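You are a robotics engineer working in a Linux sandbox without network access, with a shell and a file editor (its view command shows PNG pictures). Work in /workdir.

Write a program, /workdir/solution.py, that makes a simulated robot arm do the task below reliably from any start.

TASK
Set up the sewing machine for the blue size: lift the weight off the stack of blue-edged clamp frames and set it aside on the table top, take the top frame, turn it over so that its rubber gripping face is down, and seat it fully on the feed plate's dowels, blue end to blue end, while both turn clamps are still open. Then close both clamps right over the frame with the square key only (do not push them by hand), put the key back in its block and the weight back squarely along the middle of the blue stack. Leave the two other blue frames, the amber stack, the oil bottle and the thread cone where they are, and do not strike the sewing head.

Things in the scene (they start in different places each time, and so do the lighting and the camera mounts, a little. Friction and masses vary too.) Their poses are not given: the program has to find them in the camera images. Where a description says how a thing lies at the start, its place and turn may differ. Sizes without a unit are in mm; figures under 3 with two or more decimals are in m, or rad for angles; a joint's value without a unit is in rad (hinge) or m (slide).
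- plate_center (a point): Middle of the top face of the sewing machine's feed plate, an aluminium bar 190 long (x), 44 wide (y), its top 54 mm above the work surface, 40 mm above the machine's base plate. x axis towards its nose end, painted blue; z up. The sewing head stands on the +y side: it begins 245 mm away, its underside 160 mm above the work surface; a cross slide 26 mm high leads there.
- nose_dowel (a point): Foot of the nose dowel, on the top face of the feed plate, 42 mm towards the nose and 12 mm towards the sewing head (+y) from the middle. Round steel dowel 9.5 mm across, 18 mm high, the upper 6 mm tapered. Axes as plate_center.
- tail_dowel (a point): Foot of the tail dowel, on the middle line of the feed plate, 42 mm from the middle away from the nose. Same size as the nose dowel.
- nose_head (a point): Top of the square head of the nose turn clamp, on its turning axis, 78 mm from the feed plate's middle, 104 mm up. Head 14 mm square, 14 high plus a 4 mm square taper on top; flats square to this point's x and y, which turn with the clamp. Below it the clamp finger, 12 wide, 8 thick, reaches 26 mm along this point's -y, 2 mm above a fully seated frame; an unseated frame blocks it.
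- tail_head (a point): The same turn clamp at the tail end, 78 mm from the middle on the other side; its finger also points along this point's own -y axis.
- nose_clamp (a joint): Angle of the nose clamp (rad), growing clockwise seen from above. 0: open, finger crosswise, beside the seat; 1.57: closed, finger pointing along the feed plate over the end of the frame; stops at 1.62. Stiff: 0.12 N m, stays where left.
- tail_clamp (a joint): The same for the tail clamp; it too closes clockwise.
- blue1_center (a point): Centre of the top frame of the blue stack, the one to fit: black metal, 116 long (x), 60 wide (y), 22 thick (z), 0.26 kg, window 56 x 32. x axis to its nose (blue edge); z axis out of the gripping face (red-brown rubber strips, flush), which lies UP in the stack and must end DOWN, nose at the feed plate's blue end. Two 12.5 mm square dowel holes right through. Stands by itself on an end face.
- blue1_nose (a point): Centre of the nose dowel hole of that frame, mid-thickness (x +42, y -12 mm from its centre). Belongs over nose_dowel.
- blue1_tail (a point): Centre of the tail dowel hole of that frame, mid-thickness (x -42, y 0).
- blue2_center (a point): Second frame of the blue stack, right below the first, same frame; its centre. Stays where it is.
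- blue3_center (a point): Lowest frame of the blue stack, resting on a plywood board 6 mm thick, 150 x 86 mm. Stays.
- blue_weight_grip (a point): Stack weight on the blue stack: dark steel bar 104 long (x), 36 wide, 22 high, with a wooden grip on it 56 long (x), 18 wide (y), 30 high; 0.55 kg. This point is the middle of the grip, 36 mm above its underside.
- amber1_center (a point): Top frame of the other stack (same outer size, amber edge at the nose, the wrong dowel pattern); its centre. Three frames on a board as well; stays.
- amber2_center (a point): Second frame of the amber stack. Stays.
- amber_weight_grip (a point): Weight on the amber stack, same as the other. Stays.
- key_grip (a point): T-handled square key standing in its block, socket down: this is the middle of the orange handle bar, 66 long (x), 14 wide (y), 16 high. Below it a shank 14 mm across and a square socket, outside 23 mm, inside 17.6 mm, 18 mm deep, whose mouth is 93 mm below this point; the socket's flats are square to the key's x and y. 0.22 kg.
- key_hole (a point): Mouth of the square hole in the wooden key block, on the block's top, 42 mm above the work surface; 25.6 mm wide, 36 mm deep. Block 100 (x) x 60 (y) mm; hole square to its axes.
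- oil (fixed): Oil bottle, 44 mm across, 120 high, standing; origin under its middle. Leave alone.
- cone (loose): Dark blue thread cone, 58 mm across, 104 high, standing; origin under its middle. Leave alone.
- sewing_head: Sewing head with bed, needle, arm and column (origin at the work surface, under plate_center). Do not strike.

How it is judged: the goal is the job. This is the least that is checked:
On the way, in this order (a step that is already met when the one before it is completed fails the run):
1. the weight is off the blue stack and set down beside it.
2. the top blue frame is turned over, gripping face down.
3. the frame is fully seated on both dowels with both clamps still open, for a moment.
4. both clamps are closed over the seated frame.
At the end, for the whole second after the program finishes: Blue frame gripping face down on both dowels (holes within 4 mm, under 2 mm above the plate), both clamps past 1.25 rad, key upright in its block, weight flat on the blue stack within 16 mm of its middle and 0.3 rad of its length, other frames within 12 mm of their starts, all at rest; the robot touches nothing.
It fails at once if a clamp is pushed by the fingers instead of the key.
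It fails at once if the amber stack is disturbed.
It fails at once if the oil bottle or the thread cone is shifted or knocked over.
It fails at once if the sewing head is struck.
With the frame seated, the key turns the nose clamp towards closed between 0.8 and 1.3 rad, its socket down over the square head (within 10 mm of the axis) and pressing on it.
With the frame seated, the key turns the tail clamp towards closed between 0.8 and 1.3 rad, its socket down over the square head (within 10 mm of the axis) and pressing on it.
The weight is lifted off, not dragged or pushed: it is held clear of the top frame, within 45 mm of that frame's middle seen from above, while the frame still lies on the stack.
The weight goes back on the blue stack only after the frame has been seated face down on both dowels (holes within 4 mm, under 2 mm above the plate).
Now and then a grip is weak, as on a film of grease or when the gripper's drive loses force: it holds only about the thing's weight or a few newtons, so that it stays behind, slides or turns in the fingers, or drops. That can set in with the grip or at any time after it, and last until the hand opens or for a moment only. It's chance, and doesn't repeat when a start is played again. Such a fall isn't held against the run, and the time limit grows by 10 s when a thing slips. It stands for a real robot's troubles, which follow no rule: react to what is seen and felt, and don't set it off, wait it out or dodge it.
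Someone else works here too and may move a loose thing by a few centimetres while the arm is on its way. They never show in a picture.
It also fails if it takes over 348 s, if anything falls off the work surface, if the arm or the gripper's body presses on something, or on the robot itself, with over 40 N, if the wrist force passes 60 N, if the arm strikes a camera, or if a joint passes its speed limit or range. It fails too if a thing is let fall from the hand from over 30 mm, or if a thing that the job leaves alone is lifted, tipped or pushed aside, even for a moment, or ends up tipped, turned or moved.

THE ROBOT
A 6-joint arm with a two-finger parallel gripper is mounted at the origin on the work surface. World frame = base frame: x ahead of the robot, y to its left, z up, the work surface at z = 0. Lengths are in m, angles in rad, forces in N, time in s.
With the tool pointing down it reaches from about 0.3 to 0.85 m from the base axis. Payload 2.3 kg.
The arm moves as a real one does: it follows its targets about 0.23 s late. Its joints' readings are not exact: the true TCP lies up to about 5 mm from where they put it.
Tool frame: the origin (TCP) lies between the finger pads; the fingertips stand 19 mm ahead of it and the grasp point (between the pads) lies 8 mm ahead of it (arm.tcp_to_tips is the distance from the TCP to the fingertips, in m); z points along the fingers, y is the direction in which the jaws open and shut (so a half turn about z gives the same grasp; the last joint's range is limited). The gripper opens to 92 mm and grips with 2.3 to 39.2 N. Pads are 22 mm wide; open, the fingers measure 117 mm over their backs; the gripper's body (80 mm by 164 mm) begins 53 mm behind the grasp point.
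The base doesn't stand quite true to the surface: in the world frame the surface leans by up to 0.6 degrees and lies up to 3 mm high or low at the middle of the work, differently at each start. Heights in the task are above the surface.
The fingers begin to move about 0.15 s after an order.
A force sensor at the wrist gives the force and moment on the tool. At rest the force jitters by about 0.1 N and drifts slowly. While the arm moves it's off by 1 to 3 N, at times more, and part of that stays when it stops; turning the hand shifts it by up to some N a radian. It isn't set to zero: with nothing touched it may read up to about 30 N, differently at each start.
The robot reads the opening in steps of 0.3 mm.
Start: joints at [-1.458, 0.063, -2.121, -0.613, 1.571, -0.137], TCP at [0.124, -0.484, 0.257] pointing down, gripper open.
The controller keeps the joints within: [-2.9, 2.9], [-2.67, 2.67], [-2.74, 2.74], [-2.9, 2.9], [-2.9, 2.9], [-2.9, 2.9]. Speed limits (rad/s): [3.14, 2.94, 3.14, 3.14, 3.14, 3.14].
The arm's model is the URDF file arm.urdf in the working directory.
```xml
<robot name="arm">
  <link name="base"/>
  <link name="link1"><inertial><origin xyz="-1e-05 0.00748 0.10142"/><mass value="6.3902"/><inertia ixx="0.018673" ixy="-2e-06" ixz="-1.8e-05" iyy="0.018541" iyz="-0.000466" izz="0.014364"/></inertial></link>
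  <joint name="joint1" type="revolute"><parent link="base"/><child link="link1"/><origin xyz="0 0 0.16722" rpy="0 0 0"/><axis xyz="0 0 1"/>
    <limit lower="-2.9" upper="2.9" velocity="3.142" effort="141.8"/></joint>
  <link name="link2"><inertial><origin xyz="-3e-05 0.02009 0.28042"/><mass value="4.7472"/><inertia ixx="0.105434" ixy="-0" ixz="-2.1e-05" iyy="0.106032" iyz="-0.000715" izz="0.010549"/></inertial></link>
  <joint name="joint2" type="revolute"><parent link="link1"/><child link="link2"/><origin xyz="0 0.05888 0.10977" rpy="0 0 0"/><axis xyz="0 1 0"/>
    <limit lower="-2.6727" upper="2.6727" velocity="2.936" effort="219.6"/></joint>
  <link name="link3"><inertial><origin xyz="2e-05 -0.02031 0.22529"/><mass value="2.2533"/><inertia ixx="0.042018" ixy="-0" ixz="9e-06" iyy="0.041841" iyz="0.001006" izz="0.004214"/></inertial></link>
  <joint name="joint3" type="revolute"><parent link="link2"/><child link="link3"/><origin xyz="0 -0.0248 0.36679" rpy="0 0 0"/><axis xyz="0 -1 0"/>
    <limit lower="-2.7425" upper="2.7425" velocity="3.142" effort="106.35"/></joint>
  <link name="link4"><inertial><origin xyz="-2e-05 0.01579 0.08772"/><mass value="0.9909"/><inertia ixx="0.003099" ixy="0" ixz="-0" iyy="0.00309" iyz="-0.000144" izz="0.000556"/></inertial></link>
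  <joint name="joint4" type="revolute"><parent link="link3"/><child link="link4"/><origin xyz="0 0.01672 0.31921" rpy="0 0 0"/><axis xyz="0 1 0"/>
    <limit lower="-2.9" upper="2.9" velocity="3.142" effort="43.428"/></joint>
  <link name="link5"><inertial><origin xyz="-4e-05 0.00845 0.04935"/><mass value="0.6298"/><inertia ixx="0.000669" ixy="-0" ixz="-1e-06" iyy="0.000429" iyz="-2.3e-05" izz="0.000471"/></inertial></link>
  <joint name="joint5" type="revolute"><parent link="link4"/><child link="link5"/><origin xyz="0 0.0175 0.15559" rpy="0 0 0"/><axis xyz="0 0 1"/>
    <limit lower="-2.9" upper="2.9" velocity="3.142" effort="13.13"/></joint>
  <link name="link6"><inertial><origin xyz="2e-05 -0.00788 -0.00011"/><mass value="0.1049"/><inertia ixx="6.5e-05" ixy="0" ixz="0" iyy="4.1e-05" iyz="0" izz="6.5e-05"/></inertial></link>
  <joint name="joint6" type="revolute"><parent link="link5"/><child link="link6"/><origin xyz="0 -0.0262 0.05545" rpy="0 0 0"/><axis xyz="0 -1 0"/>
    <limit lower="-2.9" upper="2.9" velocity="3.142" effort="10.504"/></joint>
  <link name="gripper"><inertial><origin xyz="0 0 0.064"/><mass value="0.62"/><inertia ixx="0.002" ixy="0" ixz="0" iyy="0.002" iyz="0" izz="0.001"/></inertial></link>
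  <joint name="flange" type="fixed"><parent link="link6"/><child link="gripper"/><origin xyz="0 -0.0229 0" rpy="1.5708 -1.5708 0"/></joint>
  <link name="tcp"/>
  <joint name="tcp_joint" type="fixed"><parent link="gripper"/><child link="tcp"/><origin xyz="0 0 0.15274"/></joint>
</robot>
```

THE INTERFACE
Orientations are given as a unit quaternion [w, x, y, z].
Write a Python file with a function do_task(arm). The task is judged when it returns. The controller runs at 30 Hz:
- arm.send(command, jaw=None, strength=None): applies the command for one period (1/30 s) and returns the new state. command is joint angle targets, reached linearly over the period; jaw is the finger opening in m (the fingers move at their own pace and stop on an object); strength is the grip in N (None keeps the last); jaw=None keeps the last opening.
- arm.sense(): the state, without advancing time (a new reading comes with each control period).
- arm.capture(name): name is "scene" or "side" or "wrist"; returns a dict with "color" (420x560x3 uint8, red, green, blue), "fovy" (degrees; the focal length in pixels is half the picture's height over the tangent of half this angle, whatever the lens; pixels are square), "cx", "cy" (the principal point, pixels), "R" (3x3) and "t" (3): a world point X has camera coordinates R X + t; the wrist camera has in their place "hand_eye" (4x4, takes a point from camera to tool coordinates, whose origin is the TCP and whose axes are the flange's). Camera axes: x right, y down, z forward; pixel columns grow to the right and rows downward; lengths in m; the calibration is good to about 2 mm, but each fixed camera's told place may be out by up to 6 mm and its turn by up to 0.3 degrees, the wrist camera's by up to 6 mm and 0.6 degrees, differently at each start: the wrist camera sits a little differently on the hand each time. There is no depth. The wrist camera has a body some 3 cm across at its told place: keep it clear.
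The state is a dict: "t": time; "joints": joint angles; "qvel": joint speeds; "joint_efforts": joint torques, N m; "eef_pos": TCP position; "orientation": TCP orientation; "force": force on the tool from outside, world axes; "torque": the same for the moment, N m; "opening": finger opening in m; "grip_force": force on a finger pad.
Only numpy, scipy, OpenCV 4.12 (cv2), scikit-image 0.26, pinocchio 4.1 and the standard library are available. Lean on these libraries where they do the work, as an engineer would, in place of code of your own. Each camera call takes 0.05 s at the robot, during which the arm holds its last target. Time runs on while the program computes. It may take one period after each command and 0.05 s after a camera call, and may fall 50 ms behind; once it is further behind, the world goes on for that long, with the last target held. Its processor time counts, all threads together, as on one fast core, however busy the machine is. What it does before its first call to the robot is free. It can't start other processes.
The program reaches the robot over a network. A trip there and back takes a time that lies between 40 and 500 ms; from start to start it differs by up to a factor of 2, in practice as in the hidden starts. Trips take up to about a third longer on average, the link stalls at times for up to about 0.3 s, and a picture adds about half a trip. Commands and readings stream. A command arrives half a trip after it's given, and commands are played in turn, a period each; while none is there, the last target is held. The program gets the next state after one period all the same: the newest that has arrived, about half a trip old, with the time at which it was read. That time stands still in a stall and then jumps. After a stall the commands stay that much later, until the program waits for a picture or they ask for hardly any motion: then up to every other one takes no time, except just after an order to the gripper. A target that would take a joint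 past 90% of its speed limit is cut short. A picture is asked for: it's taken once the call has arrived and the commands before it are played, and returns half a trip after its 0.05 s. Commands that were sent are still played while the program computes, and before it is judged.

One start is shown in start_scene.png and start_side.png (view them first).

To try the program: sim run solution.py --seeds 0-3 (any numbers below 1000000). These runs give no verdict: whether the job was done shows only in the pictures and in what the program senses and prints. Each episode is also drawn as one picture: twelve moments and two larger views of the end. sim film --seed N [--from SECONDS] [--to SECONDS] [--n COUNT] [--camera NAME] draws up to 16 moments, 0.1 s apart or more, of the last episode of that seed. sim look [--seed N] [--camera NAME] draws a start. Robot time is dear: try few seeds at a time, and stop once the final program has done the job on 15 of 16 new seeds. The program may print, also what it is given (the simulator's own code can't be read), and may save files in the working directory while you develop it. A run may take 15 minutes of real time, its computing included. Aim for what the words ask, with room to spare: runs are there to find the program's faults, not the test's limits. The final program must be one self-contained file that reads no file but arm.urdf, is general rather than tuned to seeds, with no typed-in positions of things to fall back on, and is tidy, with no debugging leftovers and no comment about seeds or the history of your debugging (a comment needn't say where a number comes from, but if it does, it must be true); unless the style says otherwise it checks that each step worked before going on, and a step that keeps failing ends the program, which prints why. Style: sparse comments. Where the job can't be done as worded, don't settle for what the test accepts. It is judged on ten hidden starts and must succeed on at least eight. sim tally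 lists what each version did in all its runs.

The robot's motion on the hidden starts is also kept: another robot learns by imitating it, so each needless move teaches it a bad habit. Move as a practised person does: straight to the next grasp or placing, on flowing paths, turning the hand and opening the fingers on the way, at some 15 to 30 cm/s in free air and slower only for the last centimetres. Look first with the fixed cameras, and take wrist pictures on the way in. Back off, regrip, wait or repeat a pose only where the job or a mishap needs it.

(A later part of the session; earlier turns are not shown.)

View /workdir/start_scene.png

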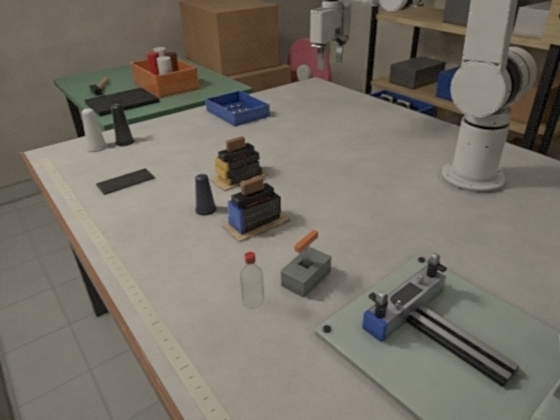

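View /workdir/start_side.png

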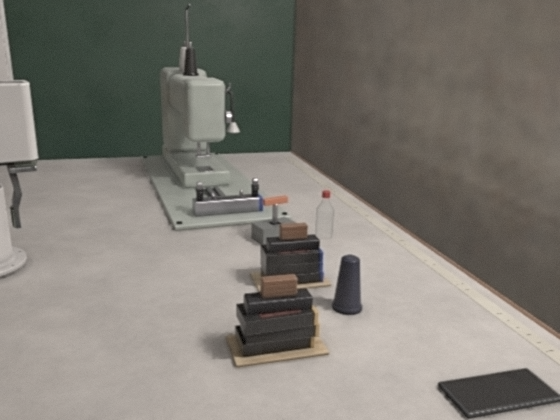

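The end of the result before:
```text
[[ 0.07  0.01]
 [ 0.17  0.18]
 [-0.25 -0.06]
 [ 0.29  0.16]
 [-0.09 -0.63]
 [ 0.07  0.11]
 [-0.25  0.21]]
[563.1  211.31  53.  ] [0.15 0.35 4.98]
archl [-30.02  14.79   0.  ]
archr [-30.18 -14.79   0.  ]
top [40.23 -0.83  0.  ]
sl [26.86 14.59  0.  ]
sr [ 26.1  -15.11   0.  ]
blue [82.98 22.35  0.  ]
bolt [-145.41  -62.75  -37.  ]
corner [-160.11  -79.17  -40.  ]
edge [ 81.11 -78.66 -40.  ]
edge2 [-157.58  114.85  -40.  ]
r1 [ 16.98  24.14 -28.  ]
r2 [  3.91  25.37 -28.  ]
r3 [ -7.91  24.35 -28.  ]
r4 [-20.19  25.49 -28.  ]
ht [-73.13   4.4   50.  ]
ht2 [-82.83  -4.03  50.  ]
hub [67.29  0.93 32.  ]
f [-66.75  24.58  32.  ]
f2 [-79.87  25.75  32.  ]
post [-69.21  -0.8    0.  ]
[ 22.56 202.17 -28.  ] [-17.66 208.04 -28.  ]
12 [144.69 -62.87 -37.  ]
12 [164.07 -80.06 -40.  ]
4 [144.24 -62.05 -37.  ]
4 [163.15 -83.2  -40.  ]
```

```bash
cd /workdir; cat > dev/col.py <<'E'
import pickle,glob,cv2,numpy as np
D=[pickle.load(open(f,'rb')) for f in sorted(glob.glob('data/g*.pkl'))]
S=pickle.load(open('data/t_5338.pkl','rb'))['shots']
def ramp(v,a,b): return np.clip((v-a)/(b-a),0,1)
def classes(im):
    im=cv2.GaussianBlur(im,(0,0),.8).astype('f4')
    px=im[::8,::8].reshape(-1,3);v=px.sum(1);white=np.median(px[(v>np.percentile(v,55))&(v<np.percentile(v,90))],0)
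    h,s,v=cv2.split(cv2.cvtColor(im/white,cv2.COLOR_RGB2HSV))
    def hue(c,w): return ramp(abs((h-c+180)%360-180),w+5,w)
    return dict(blue=hue(226,18)*ramp(s,.25,.42)*ramp(v,.25,.4),warm=hue(20,8)*ramp(s,.25,.4)*ramp(v,.3,.45),amber=hue(42,8)*ramp(s,.35,.5),red=hue(0,10)*ramp(s,.2,.4),dark=ramp(v,.6,.45)*ramp(s,.5,.35)),(h,s,v)
out=[]
for im in [d['scene']['color'] for d in D[:8]]+[D[0]['side']['color'],D[4]['side']['color'],S[1]['color'],S[6]['color']]:
    c,_=classes(im);o=np.ones(im.shape)*255
    for k,col in dict(dark=(60,60,60),blue=(0,0,255),warm=(255,128,0),amber=(0,200,0),red=(255,0,255)).items():o=o*(1-c[k][...,None])+c[k][...,None]*col
    out.append(o.astype('u1'))
cv2.imwrite('pics/z.png',np.vstack([np.hstack(out[i:i+3]) for i in range(0,12,3)])[...,::-1])
E
python dev/col.py
```

View /workdir/pics/z.png

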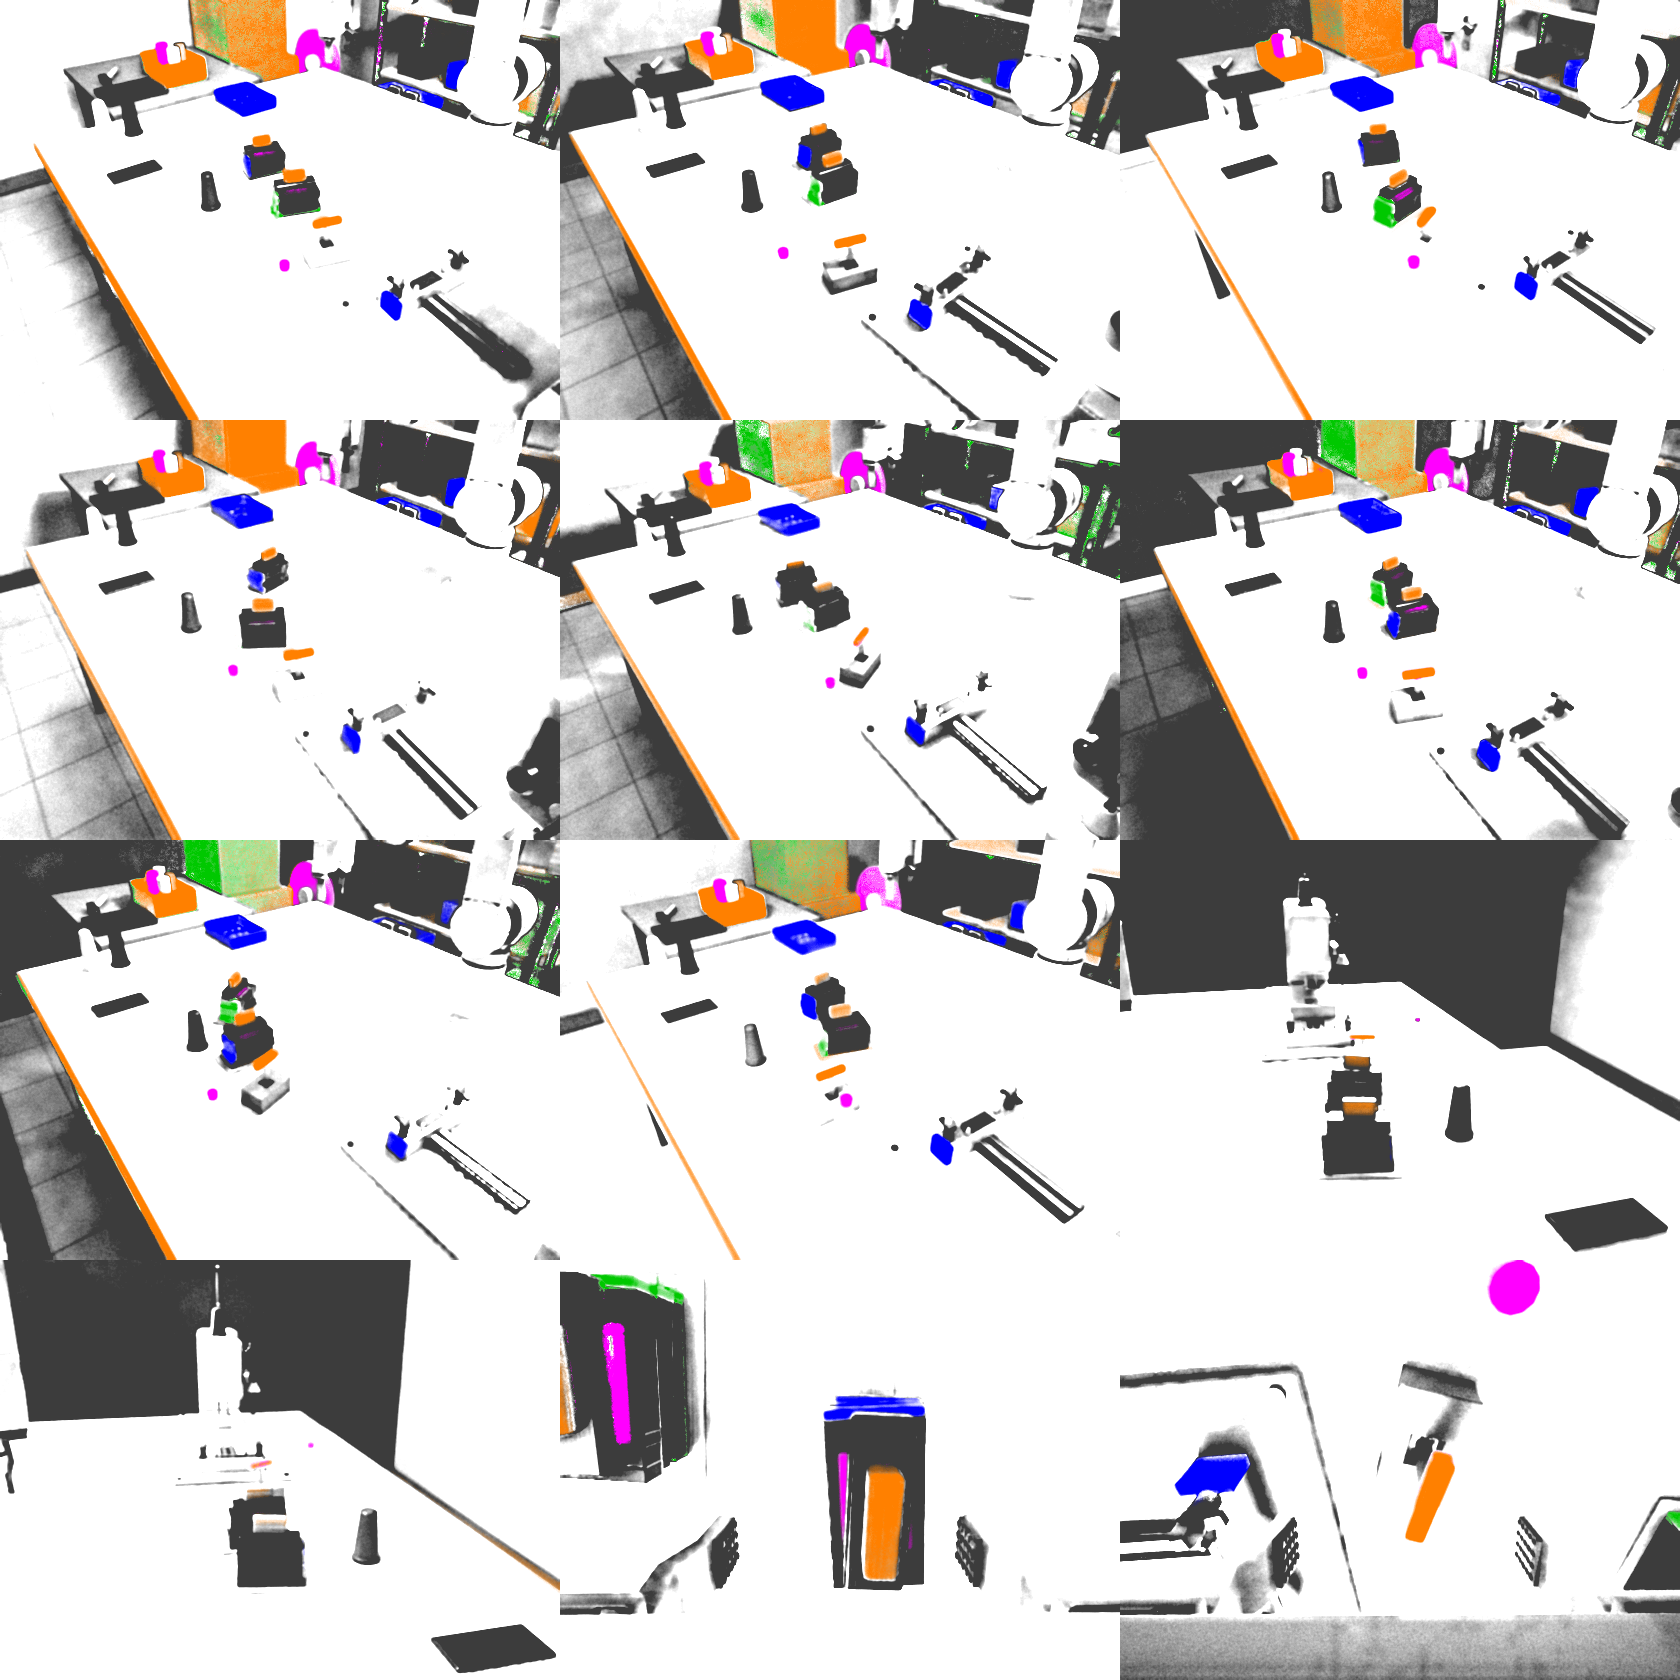

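```bash
cd /workdir; mkdir -p src; cat > src/a_geom.py <<'E'
"""Fits the blue clamp frame to the sewing machine's feed plate and locks it with the square key."""
import os
from collections import deque
from functools import cached_property

import cv2
import numpy as np
import pinocchio as pin
from scipy.spatial.transform import Rotation

cv2.setNumThreads(1)
MM = 1e-3
DT = 1 / 30
EX, EY, EZ = np.eye(3)
inv, norm = np.linalg.inv, np.linalg.norm


class Failure(Exception):
    """The job cannot go on."""


class Mishap(Exception):
    """A step went wrong and can be tried again."""


# ---------------------------------------------------------------- geometry

def rigid(shift=(0, 0, 0), turn=(0, 0, 0)):
    T = np.eye(4)
    T[:3, :3] = pin.exp3(np.asarray(turn, float))
    T[:3, 3] = shift
    return T


def nudge(v):
    return rigid(v[:3], v[3:])


def offset(A, B):
    """The six-vector v for which B = A @ nudge(v)."""
    R = A[:3, :3].T
    return np.concatenate([R @ (B[:3, 3] - A[:3, 3]), pin.log3(R @ B[:3, :3])])


def carry(T, points):
    return points @ T[:3, :3].T + T[:3, 3]


def shifted(T, by):
    return rigid(by) @ T


def level(position, yaw):
    return rigid(position, yaw * EZ)


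def heading(v):
    return np.arctan2(v[1], v[0])


def wrap(angle, period=2 * np.pi):
    return (angle + period / 2) % period - period / 2


def ramp(v, zero, one):
    return np.clip((v - zero) / (one - zero), 0, 1)


class Chain:
    """Kinematics of the arm in its base frame."""

    def __init__(self):
        beside = os.path.join(os.path.dirname(os.path.abspath(__file__)), "arm.urdf")
        self.model = pin.buildModelFromUrdf(beside if os.path.exists(beside) else "arm.urdf")
        self.data = self.model.createData()
        self.tcp = self.model.getFrameId("tcp")
        self.limit = self.model.upperPositionLimit - 0.06

    def forward(self, q):
        pin.forwardKinematics(self.model, self.data, q)
        return pin.updateFramePlacement(self.model, self.data, self.tcp).homogeneous

    def joints(self, q):
        pin.forwardKinematics(self.model, self.data, q)
        return np.array([self.data.oMi[i].translation for i in range(1, 7)])

    def inverse(self, T, q):
        """Joint angles near q that reach T, or None."""
        for _ in range(40):
            error = offset(self.forward(q), T)
            if error @ error < 1e-10:
                return q
            J = pin.computeFrameJacobian(self.model, self.data, q, self.tcp, pin.LOCAL)
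            step = np.linalg.solve(J.T @ J + 1e-6 * np.eye(6), J.T @ error)
            q = q + step * min(1, 0.4 / np.abs(step).max())
        return None


CHAIN = Chain()
E
cat > src/b_shapes.py <<'E'


# ---------------------------------------------------------------- models of the things, in mm

class Shape:
    """Visible edges, coloured patches and solid boxes of a rigid thing."""

    def __init__(self, pitch=3.0):
        self.pitch = pitch
        self._edges, self._patches, self._solids = [], [], []

    def line(self, a, b, face, other=None, outline=False):
        a, b = np.array(a, float), np.array(b, float)
        count = max(1, int(norm(b - a) / self.pitch))
        along = (b - a) / norm(b - a)
        for u in (np.arange(count) + 0.5) / count:
            self._edges.append([*(a + u * (b - a)), *along, *face, *(face if other is None else other), outline])

    def path(self, corners, z, up=1, closed=True):
        for a, b in list(zip(corners, [*corners[1:], corners[0]]))[:None if closed else -1]:
            self.line([*a, z], [*b, z], up * EZ)

    def rectangle(self, x, y, z, up=1):
        self.path([(x[0], y[0]), (x[1], y[0]), (x[1], y[1]), (x[0], y[1])], z, up)

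    def patch(self, low, high, face, colour, pitch=8):
        axes = [a + (b - a) * (np.arange(n) + 0.5) / n
                for a, b in zip(low, high) for n in [max(1, round((b - a) / pitch))]]
        for point in np.stack(np.meshgrid(*axes), -1).reshape(-1, 3):
            self._patches.append((point, face, colour))

    def solid(self, x, y, z):
        self._solids.append(np.array([x, y, z], float).T)

    def paint(self, x, y, z, colour, pitch=8):
        for axis in range(3):
            for side in (0, 1):
                face = np.array([x, y, z], float)
                face[axis] = face[axis, side]
                self.patch(*face.T, np.eye(3)[axis] * (2 * side - 1), colour, pitch)

    def box(self, x, y, z, colour=None, pitch=8, bevel=0.0):
        self.solid(x, y, z)
        span = np.array([x, y, z], float)
        for i, j, k in ((0, 1, 2), (1, 2, 0), (2, 0, 1)):
            for sj, sk in ((-1, -1), (-1, 1), (1, -1), (1, 1)):
                ends = np.empty((2, 3))
                ends[:, i] = span[i] + [1 + 2 * bevel, -1 - 2 * bevel]
                ends[:, j] = span[j, max(sj, 0)] - sj * bevel
                ends[:, k] = span[k, max(sk, 0)] - sk * bevel
                self.line(*ends, sj * np.eye(3)[j], sk * np.eye(3)[k])
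        if colour:
            self.paint(x, y, z, colour, pitch)

    def cylinder(self, centre, radii, z, colour=None, sides=16):
        angles = 2 * np.pi * np.arange(sides + 1) / sides
        out = [np.array([np.cos(a), np.sin(a), 0]) for a in angles]
        faces = [np.array([np.cos(a), np.sin(a), 0]) for a in angles + np.pi / sides]
        rings = [[[*centre, h] + r * d for d in out] for r, h in zip(radii, z)]
        for i in range(sides):
            self.line(rings[0][i], rings[0][i + 1], faces[i], -EZ)
            self.line(rings[1][i], rings[1][i + 1], faces[i], EZ)
            self.line(rings[0][i + 1], rings[1][i + 1], faces[i], faces[i + 1], outline=True)
            for u in (0.15, 0.5, 0.85) if colour else ():
                self._patches.append((rings[0][i] * (1 - u) + rings[1][i] * u, out[i], colour))
        r = 0.72 * min(radii)
        self.solid(centre[0] + np.array([-r, r]), centre[1] + np.array([-r, r]), z)

    def done(self):
        e = np.array(self._edges, float).reshape(-1, 13)
        self.points, self.along, self.faces = e[:, :3] * MM, e[:, 3:6], e[:, 6:12].reshape(-1, 2, 3)
        self.outline = e[:, 12] > 0
        self.solids = np.array(self._solids).reshape(-1, 2, 3) * MM
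        self.spots = np.array([p[0] for p in self._patches]).reshape(-1, 3) * MM
        self.spot_faces = np.array([p[1] for p in self._patches]).reshape(-1, 3)
        self.colours = np.array([p[2] for p in self._patches])
        return self


def plate_shape():
    s = Shape(4)
    s.box((-95, 95), (-22, 22), (-40, 0))
    s.line((83, -22, 0), (83, 22, 0), EZ)
    s.paint((83, 95), (-22, 22), (-40, 0), "blue")
    arch = [(26 + 15 * np.sin(a), 15 * np.cos(a)) for a in np.linspace(0, np.pi, 11)]
    s.path([(-30, 15), *arch, (-30, -15)], 0)
    s.patch((-28, -13, 0), (30, 13, 0), EZ, "dark")
    s.solid((-160, 160), (-80, 520), (-54, -40))
    s.path([(-160, 120), (-160, -80), (160, -80), (160, 120)], -40, closed=False)
    for x in (-145, 145):
        s.cylinder((x, -63), (7, 7), (-40, -37), sides=12)
    s.solid((-22, 22), (22, 205), (-40, -28))
    for x, y in ((42, 12), (-42, 0)):
        s.solid((x - 4, x + 4), (y - 4, y + 4), (0, 18))
    return s.done()


def clamp_shape():
    """Origin on the turning axis at the plate's top face."""
    s = Shape(2)
    s.box((-7, 7), (-7, 7), (32, 46))
    s.rectangle((-4.5, 4.5), (-4.5, 4.5), 50)
    s.solid((-5, 5), (-5, 5), (46, 50))
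    s.box((-6, 6), (-26, -9), (24, 32))
    s.cylinder((0, 0), (10.5, 10.5), (24, 32), sides=20)
    s.solid((-7, 7), (-7, 7), (0, 24))
    return s.done()


def frame_shape():
    s = Shape()
    s.box((-58, 58), (-30, 30), (-11, 11))
    s.paint((52, 58), (-30, 30), (-11, 11), "blue", 7)
    for up in (1, -1):
        z = 11 * up
        s.line((52, -30, z), (52, 30, z), up * EZ)
        s.line((52, 30 * up, -11), (52, 30 * up, 11), up * EY)
        s.rectangle((-28, 28), (-16, 16), z, up)
        for x, y in ((42, -12), (-42, 0)):
            s.rectangle((x - 6.25, x + 6.25), (y - 6.25, y + 6.25), z, up)
        s.patch((-58, 30 * up, -11), (50, 30 * up, 11), up * EY, "dark", 11)
        s.patch((-58, 27 * up, 11), (50, 27 * up, 11), EZ, "dark", 11)
        s.patch((-58, 24 * up, -11), (50, 24 * up, -11), -EZ, "dark", 8)
        s.patch((-54, -28, z), (-54, 28, z), up * EZ, "dark")
        s.patch((-30, 20 * up, 11), (30, 20 * up, 11), EZ, "red", 6)
    s.patch((-58, -30, -11), (-58, 30, 11), -EX, "dark", 11)
    return s.done()


def weight_shape():
    """Origin in the middle of the grip."""
    s = Shape()
    s.box((-28, 28), (-9, 9), (-14, 16), "warm", bevel=0.7)
    s.box((-52, 52), (-18, 18), (-36, -14), "dark", 12, bevel=0.7)
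    return s.done()


def stack_shape():
    """Three frames on their board, for finding a stack from afar. Origin on the table."""
    s = Shape(5)
    s.box((-58, 58), (-30, 30), (6, 72))
    s.paint((-58, 50), (-30, 30), (6, 72), "dark", 16)
    s.box((-52, 52), (-18, 18), (72, 94))
    s.box((-28, 28), (-9, 9), (94, 124), "warm", 9)
    s.box((-75, 75), (-43, 43), (0, 6))
    return s.done()


def key_shape():
    s = Shape()
    s.box((-33, 33), (-7, 7), (-8, 8), "warm", 6, bevel=0.5)
    s.cylinder((0, 0), (7, 7), (-69, -8))
    s.box((-11.5, 11.5), (-11.5, 11.5), (-93, -69))
    return s.done()


def block_shape():
    """Origin at the mouth of the hole."""
    s = Shape()
    s.box((-50, 50), (-30, 30), (-42, 0))
    for _ in range(2):
        s.rectangle((-12.8, 12.8), (-12.8, 12.8), 0)
    return s.done()


def cone_shape():
    s = Shape(5)
    s.cylinder((0, 0), (27, 14), (0, 104), "dark")
    return s.done()


def solid_shape(*boxes):
    s = Shape()
    for box in boxes:
        s.solid(*box)
    return s.done()


def hand_boxes(opening):
    """Solid boxes (low and high corner) of the gripper in the tool frame."""
    half = opening / MM / 2
    boxes = [[(-40, -82, -135), (40, 82, -45)]]
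    for inner, outer, wide, z in ((-1, 9, 12, (-4, 20)), (1, 15, 13, (-22, -4)), (1, 20, 15, (-45, -22))):
        boxes += [[(-wide, half + inner, z[0]), (wide, half + outer, z[1])],
                  [(-wide, -half - outer, z[0]), (wide, -half - inner, z[1])]]
    return np.array(boxes) * MM


PLATE, CLAMP, FRAME, WEIGHT = plate_shape(), clamp_shape(), frame_shape(), weight_shape()
STACK, KEY, BLOCK, CONE = stack_shape(), key_shape(), block_shape(), cone_shape()
E
cat > src/c_vision.py <<'E'


# ---------------------------------------------------------------- pictures

HUES = {"blue": (226, 22, 0.07, 0.18), "warm": (19, 10, 0.07, 0.18), "red": (0, 12, 0.04, 0.11)}


class View:
    """One picture, with the joint angles and finger opening at which it was taken."""

    def __init__(self, name, shot, q, opening):
        self.name, self.q, self.opening = name, q, opening
        self.height, self.width = shot["color"].shape[:2]
        self.focal = self.height / 2 / np.tan(np.radians(shot["fovy"]) / 2)
        self.centre = np.array([shot["cx"], shot["cy"]])
        if name == "wrist":
            self.mount = np.array(shot["hand_eye"], float)
        else:
            self.mount = inv(np.vstack([np.c_[shot["R"], shot["t"]], [0, 0, 0, 1]]))
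        image = cv2.GaussianBlur(shot["color"].astype(np.float32), (0, 0), 0.7)
        few = image[::8, ::8].reshape(-1, 3)
        light = few.sum(1)
        low, high = np.percentile(light, (60, 90))
        self.image = image / np.median(few[(light >= low) & (light <= high)], 0)
        self.tone = cv2.sqrt(self.image + 0.05)
        self._maps = {}

    @cached_property
    def hsv(self):
        return cv2.split(cv2.cvtColor(self.image, cv2.COLOR_RGB2HSV))

    def colour(self, name):
        """How well each pixel shows a colour, from 0 to 1. Chroma, unlike saturation, survives glare."""
        if name not in self._maps:
            hue, saturation, value = self.hsv
            chroma = saturation * value
            if name == "dark":
                self._maps[name] = ramp(value, 0.75, 0.5) * ramp(chroma, 0.25, 0.12)
            else:
                middle, width, dull, vivid = HUES[name]
                away = 180 - np.abs(np.abs(hue - middle) - 180)
                self._maps[name] = ramp(away, width + 6, width) * ramp(chroma, dull, vivid)
        return self._maps[name]

    @cached_property
    def grain(self):
        """Edge direction at each pixel as a double-angle vector of length up to about 1."""
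        gx, gy = (cv2.Sobel(self.tone, cv2.CV_32F, *d, scale=1 / 8) for d in ((1, 0), (0, 1)))
        mean = np.full((1, 3), 1 / 3, np.float32)
        xx, yy, xy = (cv2.transform(a * b, mean) for a, b in ((gx, gx), (gy, gy), (gx, gy)))
        total = xx + yy + 0.012 ** 2
        return cv2.merge([(xx - yy) / total, 2 * xy / total])

    def blurred(self, name, sigma):
        if (name, sigma) not in self._maps:
            sharp = self.grain if name == "grain" else self.colour(name)
            self._maps[name, sigma] = cv2.GaussianBlur(sharp, (0, 0), sigma)
        return self._maps[name, sigma]

    def project(self, X):
        return X[..., :2] / np.maximum(X[..., 2:], 0.01) * self.focal + self.centre

    def inside(self, uv, margin=2):
        u, v = uv[..., 0], uv[..., 1]
        return (u > margin) & (v > margin) & (u < self.width - 1 - margin) & (v < self.height - 1 - margin)

    def across(self, X, along):
        """Unit normals, in the picture, of edges through X."""
        t = along[..., :2] * X[..., 2:] - X[..., :2] * along[..., 2:]
        return t[..., ::-1] * [-1, 1] / (norm(t, axis=-1, keepdims=True) + 1e-9)

    def blobs(self, colour, least):
        _, _, stats, centres = cv2.connectedComponentsWithStats((self.colour(colour) > 0.5).astype(np.uint8))
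        return centres[1:][stats[1:, cv2.CC_STAT_AREA] >= least]

    def nearest_edges(self, uv, normals, reach):
        """Distance along each normal to the best edge within reach, and that edge's strength."""
        steps = np.arange(-reach - 2, reach + 2.1, 0.5)
        line = uv[:, None] + normals[:, None] * steps[:, None]
        side = (normals[:, ::-1] * [-1, 1])[:, None]
        profile = sum(sample(self.tone, line + k * side) for k in (-1.5, 0, 1.5)) / 3
        slope = np.sqrt(((profile[:, 2:] - profile[:, :-2]) ** 2).mean(2))
        left, mid, right, steps = slope[:, :-2], slope[:, 1:-1], slope[:, 2:], steps[2:-2]
        merit = np.sqrt(mid) * (mid >= left) * (mid > right) * np.exp(-0.5 * (steps / reach) ** 2)
        pick = np.arange(len(uv)), merit.argmax(1)
        bend = np.minimum(left[pick] - 2 * mid[pick] + right[pick], -1e-9)
        fine = np.clip(0.25 * (left[pick] - right[pick]) / bend, -0.25, 0.25)
        return steps[pick[1]] + fine, mid[pick] * (merit[pick] > 0)


def sample(image, uv):
    return cv2.remap(image, uv.astype(np.float32), None, cv2.INTER_LINEAR)


def hidden(points, blockers):
    """Which points (camera frame) lie behind any of the boxes in blockers = [(pose, boxes)]."""
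    out = np.zeros(len(points), bool)
    for T, boxes in blockers:
        eye = -T[:3, 3] @ T[:3, :3]
        rays = (points @ T[:3, :3]).T + 1e-12
        a = (boxes[:, 0] + 0.4 * MM - eye)[:, :, None] / rays
        b = (boxes[:, 1] - 0.4 * MM - eye)[:, :, None] / rays
        enter, leave = np.minimum(a, b).max(1), np.maximum(a, b).min(1)
        out |= ((enter < leave) & (leave > 0) & (enter < 1 - 1.5 * MM / norm(points, axis=1))).any(0)
    return out


def facing(shape, eyes, index=slice(None)):
    """For eyes (n, 3) in the shape's frame: which edges are turned towards each."""
    faces = shape.faces[index]
    base = (faces * shape.points[index, None]).sum(2)
    a, b = (eyes @ faces[:, k].T > base[:, k] for k in (0, 1))
    return np.where(shape.outline[index], a ^ b, a | b)


def visible_edges(view, shape, M, blockers):
    X = carry(M, shape.points)
    index = np.flatnonzero(facing(shape, inv(M)[None, :3, 3])[0] & view.inside(view.project(X), 5))
    lengthwise = np.abs((shape.along[index] @ M[:3, :3].T * X[index]).sum(1)) > 0.97 * norm(X[index], axis=1)
    return index[~lengthwise & ~hidden(X[index], [(M, shape.solids), *blockers])]


def likeness(view, shape, poses, blockers, sigma, cover=None):
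    """How well each of the poses (camera frame) explains the colours and edges in the picture."""
    R, t = poses[:, :3, :3], poses[:, :3, 3]
    Rt = R.transpose(0, 2, 1)
    eyes = -(t[:, None] @ R)[:, 0]
    own = [(poses[0], shape.solids)] if blockers is not None else []

    def unhidden(points):
        return ~hidden(carry(poses[0], points), own + (blockers or []))

    def lookup(name, X, shown):
        uv = view.project(X)
        shown = shown * view.inside(uv)
        if cover is not None:
            shown = shown * (1 - sample(cover, uv))
        return sample(view.blurred(name, sigma), uv), shown

    scores = []
    for colour in np.unique(shape.colours):
        index = np.flatnonzero(shape.colours == colour)
        index = index[unhidden(shape.spots[index])]
        if len(index):
            spots, faces = shape.spots[index], shape.spot_faces[index]
            area = np.maximum(eyes @ faces.T - (faces * spots).sum(1), 0) / norm(eyes, axis=1)[:, None]
            value, area = lookup(colour, spots @ Rt + t[:, None], area)
            scores.append(((value - 0.3) * area).sum(1) / (area.sum(1) + 1))
    index = np.flatnonzero(unhidden(shape.points))
    index = index[::len(index) // 130 + 1]
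    if not len(index):
        return np.zeros(len(poses))
    X = shape.points[index] @ Rt + t[:, None]
    n = view.across(X, shape.along[index] @ Rt)
    grain, shown = lookup("grain", X, facing(shape, eyes, index))
    agree = grain[..., 0] * (n[..., 0] ** 2 - n[..., 1] ** 2) + grain[..., 1] * 2 * n[..., 0] * n[..., 1]
    return 2 * (agree * shown).sum(1) / (shown.sum(1) + 8) + (np.mean(scores, 0) if scores else 0)


def align(view, shape, M0, start, prior, blockers, reaches):
    """Pulls the shape's edges onto the picture's. Returns the pose's offset from M0, the information
    that the picture gave on it, and the share of the edges that were found."""
    v, stiffness = start.copy(), inv(prior)
    for reach in reaches:
        M = M0 @ nudge(v)
        index = visible_edges(view, shape, M, blockers)
        if len(index) < 12:
            return start, np.zeros((6, 6)), 0.0
        P, R = shape.points[index], M[:3, :3]
        X = carry(M, P)
        n = view.across(X, shape.along[index] @ R.T)
        gap, strength = view.nearest_edges(view.project(X), n, reach)
        g = np.c_[n, -(n * X[:, :2]).sum(1) / X[:, 2]] * (view.focal / X[:, 2:]) @ R
        A = np.c_[g, np.cross(P, g)]
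        trust = ramp(strength, 0.004, 0.02) * min(1, 40 / len(index)) / 0.5 ** 2
        step = np.zeros(6)
        for scale in np.array([0.7, 0.4, 0.3, 0.3]) * reach:
            w = trust / (1 + ((gap - A @ step) / scale) ** 2) ** 2
            information = A.T * w @ A
            step = np.linalg.solve(information + stiffness, A.T @ (w * gap) - stiffness @ v)
        v = offset(M0, M @ nudge(step))
    return v, information, np.mean((np.abs(gap - A @ step) < 1.2) & (strength > 0.007))
E
cat > src/d_world.py <<'E'


# ---------------------------------------------------------------- what is known of the world

class Thing:
    def __init__(self, name, shape):
        self.name, self.shape = name, shape
        self.anchor = self.parent = self.slot = None


HAND = "hand"
BASE, JOINTS = slice(0, 6), slice(6, 12)
CAMERAS = {"wrist": slice(12, 18), "scene": slice(18, 24), "side": slice(24, 30)}


class World:
    """Kalman filter over the things' poses and the errors of base, joints and cameras.
    Its frame lies in the table top."""

    def __init__(self):
        self.x = np.zeros(30)
        self.P = np.diag(np.concatenate([
            [0, 0, 3 * MM, 0.005, 0.005, 0], [0.003] * 6, [3.5 * MM] * 3, [0.006] * 3,
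            *[[3.5 * MM] * 3 + [0.003] * 3] * 2]) ** 2)
        self.things = []

    def base(self, x):
        middle = 0.5 * EX
        return rigid(middle) @ nudge(x[BASE]) @ rigid(-middle)

    def tool(self, q, x=None):
        x = self.x if x is None else x
        return self.base(x) @ CHAIN.forward(q + x[JOINTS])

    def reach(self, T, near):
        q = CHAIN.inverse(inv(self.base(self.x)) @ T, near + self.x[JOINTS])
        return None if q is None else q - self.x[JOINTS]

    def camera(self, view, x=None):
        x = self.x if x is None else x
        holder = self.tool(view.q, x) if view.name == "wrist" else self.base(x)
        return holder @ view.mount @ nudge(x[CAMERAS[view.name]])

    def local(self, thing, x=None):
        return thing.anchor @ nudge((self.x if x is None else x)[thing.slot])

    def pose(self, thing, q=None, x=None):
        if thing.parent is None:
            return self.local(thing, x)
        parent = self.tool(q, x) if thing.parent is HAND else self.pose(thing.parent, q, x)
        return parent @ self.local(thing, x)

    def put(self, thing, pose, spread, parent=None):
        """Sets a thing's pose in its parent's frame; spread is along and about the parent's axes."""
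        if thing.slot is None:
            thing.slot = slice(len(self.x), len(self.x) + 6)
            self.x, self.P = np.pad(self.x, (0, 6)), np.pad(self.P, (0, 6))
        if thing not in self.things:
            self.things.append(thing)
        thing.anchor, thing.parent = pose, parent
        self.x[thing.slot] = self.P[thing.slot] = self.P[:, thing.slot] = 0
        self.loosen(thing, spread)

    def loosen(self, thing, spread):
        A = np.kron(np.eye(2), self.local(thing)[:3, :3].T) * spread
        self.P[thing.slot, thing.slot] += A @ A.T

    def blockers(self, view, but=()):
        eye = inv(self.camera(view))
        return [(eye @ self.tool(view.q), hand_boxes(view.opening))] + [
            (eye @ self.pose(t, view.q), t.shape.solids) for t in self.things if t not in but and len(t.shape.solids)]

    def linearised(self, view, thing):
        def seen(x):
            return inv(self.camera(view, x)) @ self.pose(thing, view.q, x)

        slots = [BASE, JOINTS, CAMERAS[view.name], thing.slot]
        if isinstance(thing.parent, Thing):
            slots.append(thing.parent.slot)
        M, J = seen(self.x), np.zeros((6, len(self.x)))
        for i in np.r_[tuple(slots)]:
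            x = self.x.copy()
            x[i] += 1e-5
            J[:, i] = offset(M, seen(x)) / 1e-5
        return M, J

    def measure(self, view, thing, guess=None, least=0.45, reaches=(4, 3, 2, 2)):
        """Fits a thing's edges in a picture and learns from it. Returns the share of edges found."""
        M, J = self.linearised(view, thing)
        noise = (0.2 * MM, 0.001) if view.name == "wrist" else (1 * MM, 0.005)
        S = J @ self.P @ J.T + np.diag(np.repeat(noise, 3) ** 2)
        start = np.zeros(6) if guess is None else offset(M, inv(self.camera(view)) @ guess)
        v, information, support = align(view, thing.shape, M, start, S, self.blockers(view, [thing]), reaches)
        if support >= least:
            K = self.P @ J.T @ inv(S)
            self.x = self.x + K @ v
            self.P = self.P - K @ (S - inv(inv(S) + information)) @ K.T
        return support

    def search(self, views, shape, start, spread, but=(), axes=np.eye(3), rounds=5, count=160):
        """The likeliest pose near start; spread is along and about the given axes."""
        rng = np.random.default_rng(0)
        scenes = [(v, inv(self.camera(v)), self.blockers(v, but)) for v in views]
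        best, spread = np.zeros((1, 6)), np.asarray(spread, float)
        for k in range(rounds):
            tries = best[np.arange(count) % len(best)]
            tries[len(best):] += rng.uniform(-1, 1, (count - len(best), 6)) * spread * 0.5 ** k
            poses = np.tile(start, (count, 1, 1))
            poses[:, :3, :3] = Rotation.from_rotvec(tries[:, 3:] @ axes.T).as_matrix() @ start[:3, :3]
            poses[:, :3, 3] += tries[:, :3] @ axes.T
            score = 0
            for view, eye, blockers in scenes:
                pixels = spread[:3].max() * 0.5 ** k * view.focal / (eye @ start)[2, 3]
                sigma = 5.0 if pixels > 25 else 2.5 if pixels > 8 else 1.0
                score = score + likeness(view, shape, eye @ poses, blockers, sigma) / len(scenes)
            order = np.argsort(-score)[:6]
            best = tries[order]
        return poses[order[0]], score[order[0]]

    def sightings(self, view, colour, z, least=12):
        """Where the blobs of a colour lie within the arm's reach, were they at height z."""
        C = self.camera(view)
        uv = view.blobs(colour, least)
        rays = np.c_[(uv - view.centre) / view.focal, np.ones(len(uv))] @ C[:3, :3].T
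        points = C[:3, 3] + rays * ((z - C[2, 3]) / rays[:, 2:])
        radius = norm(points[:, :2], axis=1)
        return points[(rays[:, 2] < 0) & (radius > 0.15) & (radius < 0.88)]

    def find(self, views, shape, colour, mark, rests, but=(), keep=4):
        """Poses of a shape, best first, whose point mark shows as a coloured blob; rests are the ways it may lie."""
        turns = np.array([level((0, 0, 0), a) for a in np.arange(0, 2 * np.pi, np.pi / 12)])
        groups = []
        for rest in rests:
            at = carry(rest, mark)
            for view in views:
                for point in self.sightings(view, colour, at[2]):
                    poses = turns @ rest
                    poses[:, :3, 3] += point - turns[:, :3, :3] @ at
                    groups.append(poses)
        if not groups:
            return []
        poses = np.concatenate(groups)
        score = sum(likeness(v, shape, inv(self.camera(v)) @ poses, None, 2.5) for v in views)
        starts = []
        for T in poses[np.argsort(-score)[:200]]:
            if len(starts) < keep and all(norm(offset(T, s) * [50, 50, 50, 2, 2, 2]) > 1 for s in starts):
                starts.append(T)
        found = [self.search(views, shape, T, planar(12 * MM, 0.25), but, rounds=4, count=60) for T in starts]
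        return sorted(found, key=lambda f: -f[1])


def planar(shift, turn, lift=0.0, tilt=0.0):
    return np.array([shift, shift, lift, tilt, tilt, turn])
E
cat > dev/lib.py <<'E'
import sys,glob,pickle,types,time
import numpy as np,cv2
np.set_printoptions(precision=3,suppress=True,linewidth=170)
src=''.join(open(f).read() for f in sorted(glob.glob('/workdir/src/*.py')))
open('/workdir/solution.py','w').write(src)
sys.path.insert(0,'/workdir')
from solution import *
def draw(w,view,things=None,zoom=2,crop=None):
    im=np.clip(view.image*170,0,255).astype('u1');im=cv2.resize(im,None,fx=zoom,fy=zoom,interpolation=cv2.INTER_CUBIC)
    for k,t in enumerate(things or w.things):
        if not len(t.shape.points):continue
        M=inv(w.camera(view))@w.pose(t,view.q);i=visible_edges(view,t.shape,M,w.blockers(view,[t]))
        for u in view.project(carry(M,t.shape.points[i])):
            cv2.circle(im,tuple(np.round(((u+.5)*zoom-.5)*16).astype(int)),14,[(0,255,0),(255,0,0),(0,255,255),(255,255,0),(255,0,255)][k%5],-1,cv2.LINE_AA,4)
    return im if crop is None else im[crop[2]*zoom:crop[3]*zoom,crop[0]*zoom:crop[1]*zoom]
def sheet(ims,n,name='z'):
    ims=list(ims)
    while len(ims)%n:ims.append(0*ims[0])
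    cv2.imwrite(f'/workdir/pics/{name}.png',np.vstack([np.hstack(ims[i:i+n]) for i in range(0,len(ims),n)])[...,::-1])
def show(T): return np.r_[T[:3,3]*1000,Rotation.from_matrix(T[:3,:3]).as_euler('xyz',True)].round(1)
E
cat > dev/t1.py <<'E'
from lib import *
ims=[]
for f in sorted(glob.glob('data/g*')):
    d=pickle.load(open(f,'rb'));t=time.process_time();V=[View(n,d[n],d['state']['joints'],.092) for n in('scene','side')];w=World()
    print(f)
    for n,sh,c,m,z,k in(('plate',PLATE,'blue',(.093,0,-.015),.054,3),('stack',STACK,'warm',(0,0,.111),0,7),('key',KEY,'warm',(0,0,0),.099,4),('cone',CONE,'dark',(0,0,.05),0,3)):
        F=w.find(V,sh,c,np.array(m),[rigid((0,0,z))],keep=k)
        print(' ',n,round(time.process_time()-t,2),[(show(T)[[0,1,5]],round(float(s),2)) for T,s in F])
E
python dev/t1.py
```

```text
data/g0_17972.pkl
  plate 0.17 [(array([529.1, 243.3,  -3.9]), 1.09), (array([ 454.3, -385.5,   -5.5]), 0.6), (array([ 457. , -376.4,   -9.5]), 0.6)]
  stack 0.37 [(array([ 498.9, -376.5,  -14.1]), 1.32), (array([ 499.3, -375.8,  163.1]), 1.29), (array([ 545.5, -155.1,  -21.8]), 1.27), (array([ 502.6, -362.8,  -13.9]), 1.26), (array([ 544.6, -157.4,  -21.5]), 1.26), (array([ 502.8, -360.8,  166.5]), 1.22), (array([ 546.5, -152.5,  158.8]), 1.21)]
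  key 0.47 [(array([598.5,  29.6, 166.6]), 0.96), (array([599.4,  30.3, 156.7]), 0.94), (array([601.3,  31.5, -13.3]), 0.93), (array([598.9,  29.4, -33.1]), 0.91)]
  cone 0.55 [(array([ 709.9, -302.5,  133.5]), 1.53), (array([ 711. , -300.6,    0.4]), 1.49), (array([ 710.4, -302. ,   95.5]), 1.47)]
data/g1_18648.pkl
  plate 0.13 [(array([570.4, 214.1,   5.7]), 1.1), (array([570.5, 213.7,   5.7]), 1.05), (array([ 422.8, -417.7,   17.7]), 0.64)]
  stack 0.32 [(array([ 532.9, -214.3,   -9.5]), 1.1), (array([ 532. , -216. ,  171.4]), 1.08), (array([ 534.8, -213.4,   -6. ]), 1.07), (array([ 534.7, -211. ,  171.3]), 1.05), (array([ 459.2, -387.6,   -0.9]), 1.02), (array([ 457.6, -389.1, -178.1]), 0.99), (array([ 462.4, -385.9,  169.5]), 0.93)]
  key 0.41 [(array([684.1,  48.3, 163.7]), 0.98), (array([685.2,  51. , -15.9]), 0.95), (array([684. ,  47. , 152.5]), 0.88), (array([685.7,  51.5, 168.7]), 0.88)]
  cone 0.48 [(array([ 725.7, -290. ,  104. ]), 1.51), (array([ 725.6, -290.3,   35.3]), 1.51), (array([ 726.2, -289.5,   74.3]), 1.45)]
data/g2_18702.pkl
  plate 0.12 [(array([464. , 214.1,   0.8]), 1.05), (array([461.1, 210.6,   0.8]), 0.94), (array([ 450.8, -386. ,  -22.3]), 0.73)]
  stack 0.3 [(array([ 475.2, -421.8,  -19.5]), 1.27), (array([ 474.8, -421.1,  -20. ]), 1.26), (array([ 470.5, -433.9,  160. ]), 1.26), (array([ 478.8, -411.6,  156. ]), 1.14), (array([ 587. , -159.5,   14.3]), 1.03), (array([ 586.7, -159.7, -166.4]), 0.94), (array([ 585.4, -157.9,    8.5]), 0.89)]
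  key 0.39 [(array([ 618.5,  -14.1, -150.5]), 0.78), (array([618.5, -14.8,  26.9]), 0.77), (array([616.8, -19.1,  27. ]), 0.76), (array([ 617.3,  -18.7, -158.5]), 0.76)]
  cone 0.46 [(array([ 707.2, -287.1,   -0.9]), 1.58), (array([ 708. , -286.9,   94.8]), 1.55), (array([ 706.6, -288.4,  -94.7]), 1.55)]
data/g3_18804.pkl
  plate 0.11 [(array([576.3, 225.5,  -5.2]), 0.89), (array([ 425. , -405.1,   25.9]), 0.56), (array([ 426.8, -420.1,   31.9]), 0.53)]
  stack 0.29 [(array([ 461.3, -368.6,   13. ]), 1.28), (array([ 622. , -152.4,  -31. ]), 1.26), (array([ 621.9, -151.1,  -28.6]), 1.24), (array([ 461.3, -367.9, -167.5]), 1.23), (array([ 620.9, -152.5,  -28.5]), 1.23), (array([ 620.9, -152.2,  151.2]), 1.19), (array([ 620.8, -151.6,  151.5]), 1.19)]
  key 0.38 [(array([649.6,  31.2, 165.2]), 0.78), (array([648.2,  31.3, -13.2]), 0.77), (array([646.8,  31.9, -14.7]), 0.76), (array([647.1,  29.7, 153.7]), 0.66)]
  cone 0.46 [(array([ 737.2, -308. ,  141.6]), 1.61), (array([ 738. , -307.3,   -0.1]), 1.6), (array([ 736.3, -309.5,   82.7]), 1.59)]
data/g4_24652.pkl
  plate 0.12 [(array([559.7, 228.4,  -4.4]), 1.02), (array([ 521.4, -324.2,  -27.1]), 0.57), (array([ 503.6, -362.3,  -19.6]), 0.57)]
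  stack 0.3 [(array([ 535.7, -368.7,  -13.8]), 1.19), (array([ 535.5, -369.1,  166.2]), 1.18), (array([ 544. , -220. ,   -5.8]), 1.15), (array([ 544.4, -217.3,   -5.1]), 1.14), (array([ 536.2, -374. ,  165.8]), 1.13), (array([ 544. , -216.8,  174.2]), 1.07), (array([ 543.2, -220.3,  175.4]), 1.06)]
  key 0.4 [(array([ 594. ,   -7.1, -150.9]), 0.89), (array([593.2,  -6.4,  31.1]), 0.89), (array([ 595.8,   -1.4, -156.1]), 0.76), (array([594. ,  -8.6,  19.9]), 0.74)]
  cone 0.47 [(array([ 731.4, -327.6,   89.7]), 1.76), (array([ 730.8, -327.5,  -91.5]), 1.76), (array([ 731.1, -328. ,   -5.3]), 1.7)]
data/g5_25307.pkl
  plate 0.12 [(array([580.7, 242.1,  -2.1]), 1.17), (array([ 510.8, -154. ,  -23.4]), 0.64), (array([ 511.1, -152.9,  -21.8]), 0.63)]
  stack 0.31 [(array([ 539.8, -184. ,   -9.5]), 1.23), (array([ 538. , -186.9,  -14.1]), 1.2), (array([ 539.5, -184.2,  168.8]), 1.15), (array([ 538.4, -184.1,  -21.5]), 1.15), (array([ 539.1, -182.6,  171.9]), 1.12), (array([ 491.6, -351.6,   10.6]), 1.04), (array([ 490.2, -349.5, -172. ]), 0.99)]
  key 0.41 [(array([694.2,  56. , -17.7]), 0.97), (array([694.1,  55.7, -27.1]), 0.95), (array([693.4,  55.3, 162.6]), 0.93), (array([693.4,  55.6, 157.5]), 0.9)]
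  cone 0.48 [(array([ 719. , -259.6,    5.3]), 1.61), (array([ 720.3, -256.1,   82.8]), 1.6), (array([ 719.3, -258.3,  -75. ]), 1.59)]
data/g6_25474.pkl
  plate 0.12 [(array([492.9, 245.6,  -1.3]), 1.14), (array([496.1, 259.9,  -5.2]), 0.84), (array([-320.3, -483.3,   76.1]), 0.6)]
  stack 0.31 [(array([ 548.8, -378.3,   34.1]), 1.07), (array([ 634.6, -193.5,    2.6]), 1.06), (array([ 634.7, -190.7,    0.6]), 1.04), (array([ 633.3, -190.8,  178. ]), 0.99), (array([ 634.6, -191.7, -179.7]), 0.99), (array([ 548.3, -376.1, -146.3]), 0.93), (array([ 630.4, -193.4,  -14.9]), 0.89)]
  key 0.41 [(array([ 679.3,  -42.9, -162.8]), 0.73), (array([679.5, -41.1,  24. ]), 0.71), (array([678.9, -41.6,  21.7]), 0.7), (array([ 679.5,  -44.4, -157.9]), 0.7)]
  cone 0.48 [(array([ 715.4, -298.7, -148. ]), 1.62), (array([ 716.1, -298.9,    2.7]), 1.62), (array([ 715.6, -298.5,  -73.9]), 1.6)]
data/g7_26400.pkl
  plate 0.12 [(array([532.7, 218.8,  -3.2]), 1.3), (array([535. , 223.3,  -5.4]), 1.18), (array([ 462.4, -412.6,   29.9]), 0.59)]
  stack 0.31 [(array([ 551. , -189.1,  -19.2]), 1.17), (array([ 548.5, -193.6,  -18.6]), 1.16), (array([ 488.2, -376. ,   10.4]), 1.12), (array([ 550.6, -189.4,  161.1]), 1.11), (array([ 550.8, -186.6,  162. ]), 1.1), (array([ 488.5, -370.4,    6.3]), 1.04), (array([ 487.2, -374.9, -171.3]), 1.03)]
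  key 0.41 [(array([ 700.1,  -19.3, -179.3]), 0.93), (array([699.9, -18.5,   0.4]), 0.92), (array([699.6, -21.3, -10.4]), 0.91), (array([700.6, -15.7, 161.8]), 0.83)]
  cone 0.48 [(array([ 752.7, -275.4,  -64.7]), 1.69), (array([ 752.5, -275.5,   94.9]), 1.68), (array([ 752.2, -275.9,   17.7]), 1.68)]
```

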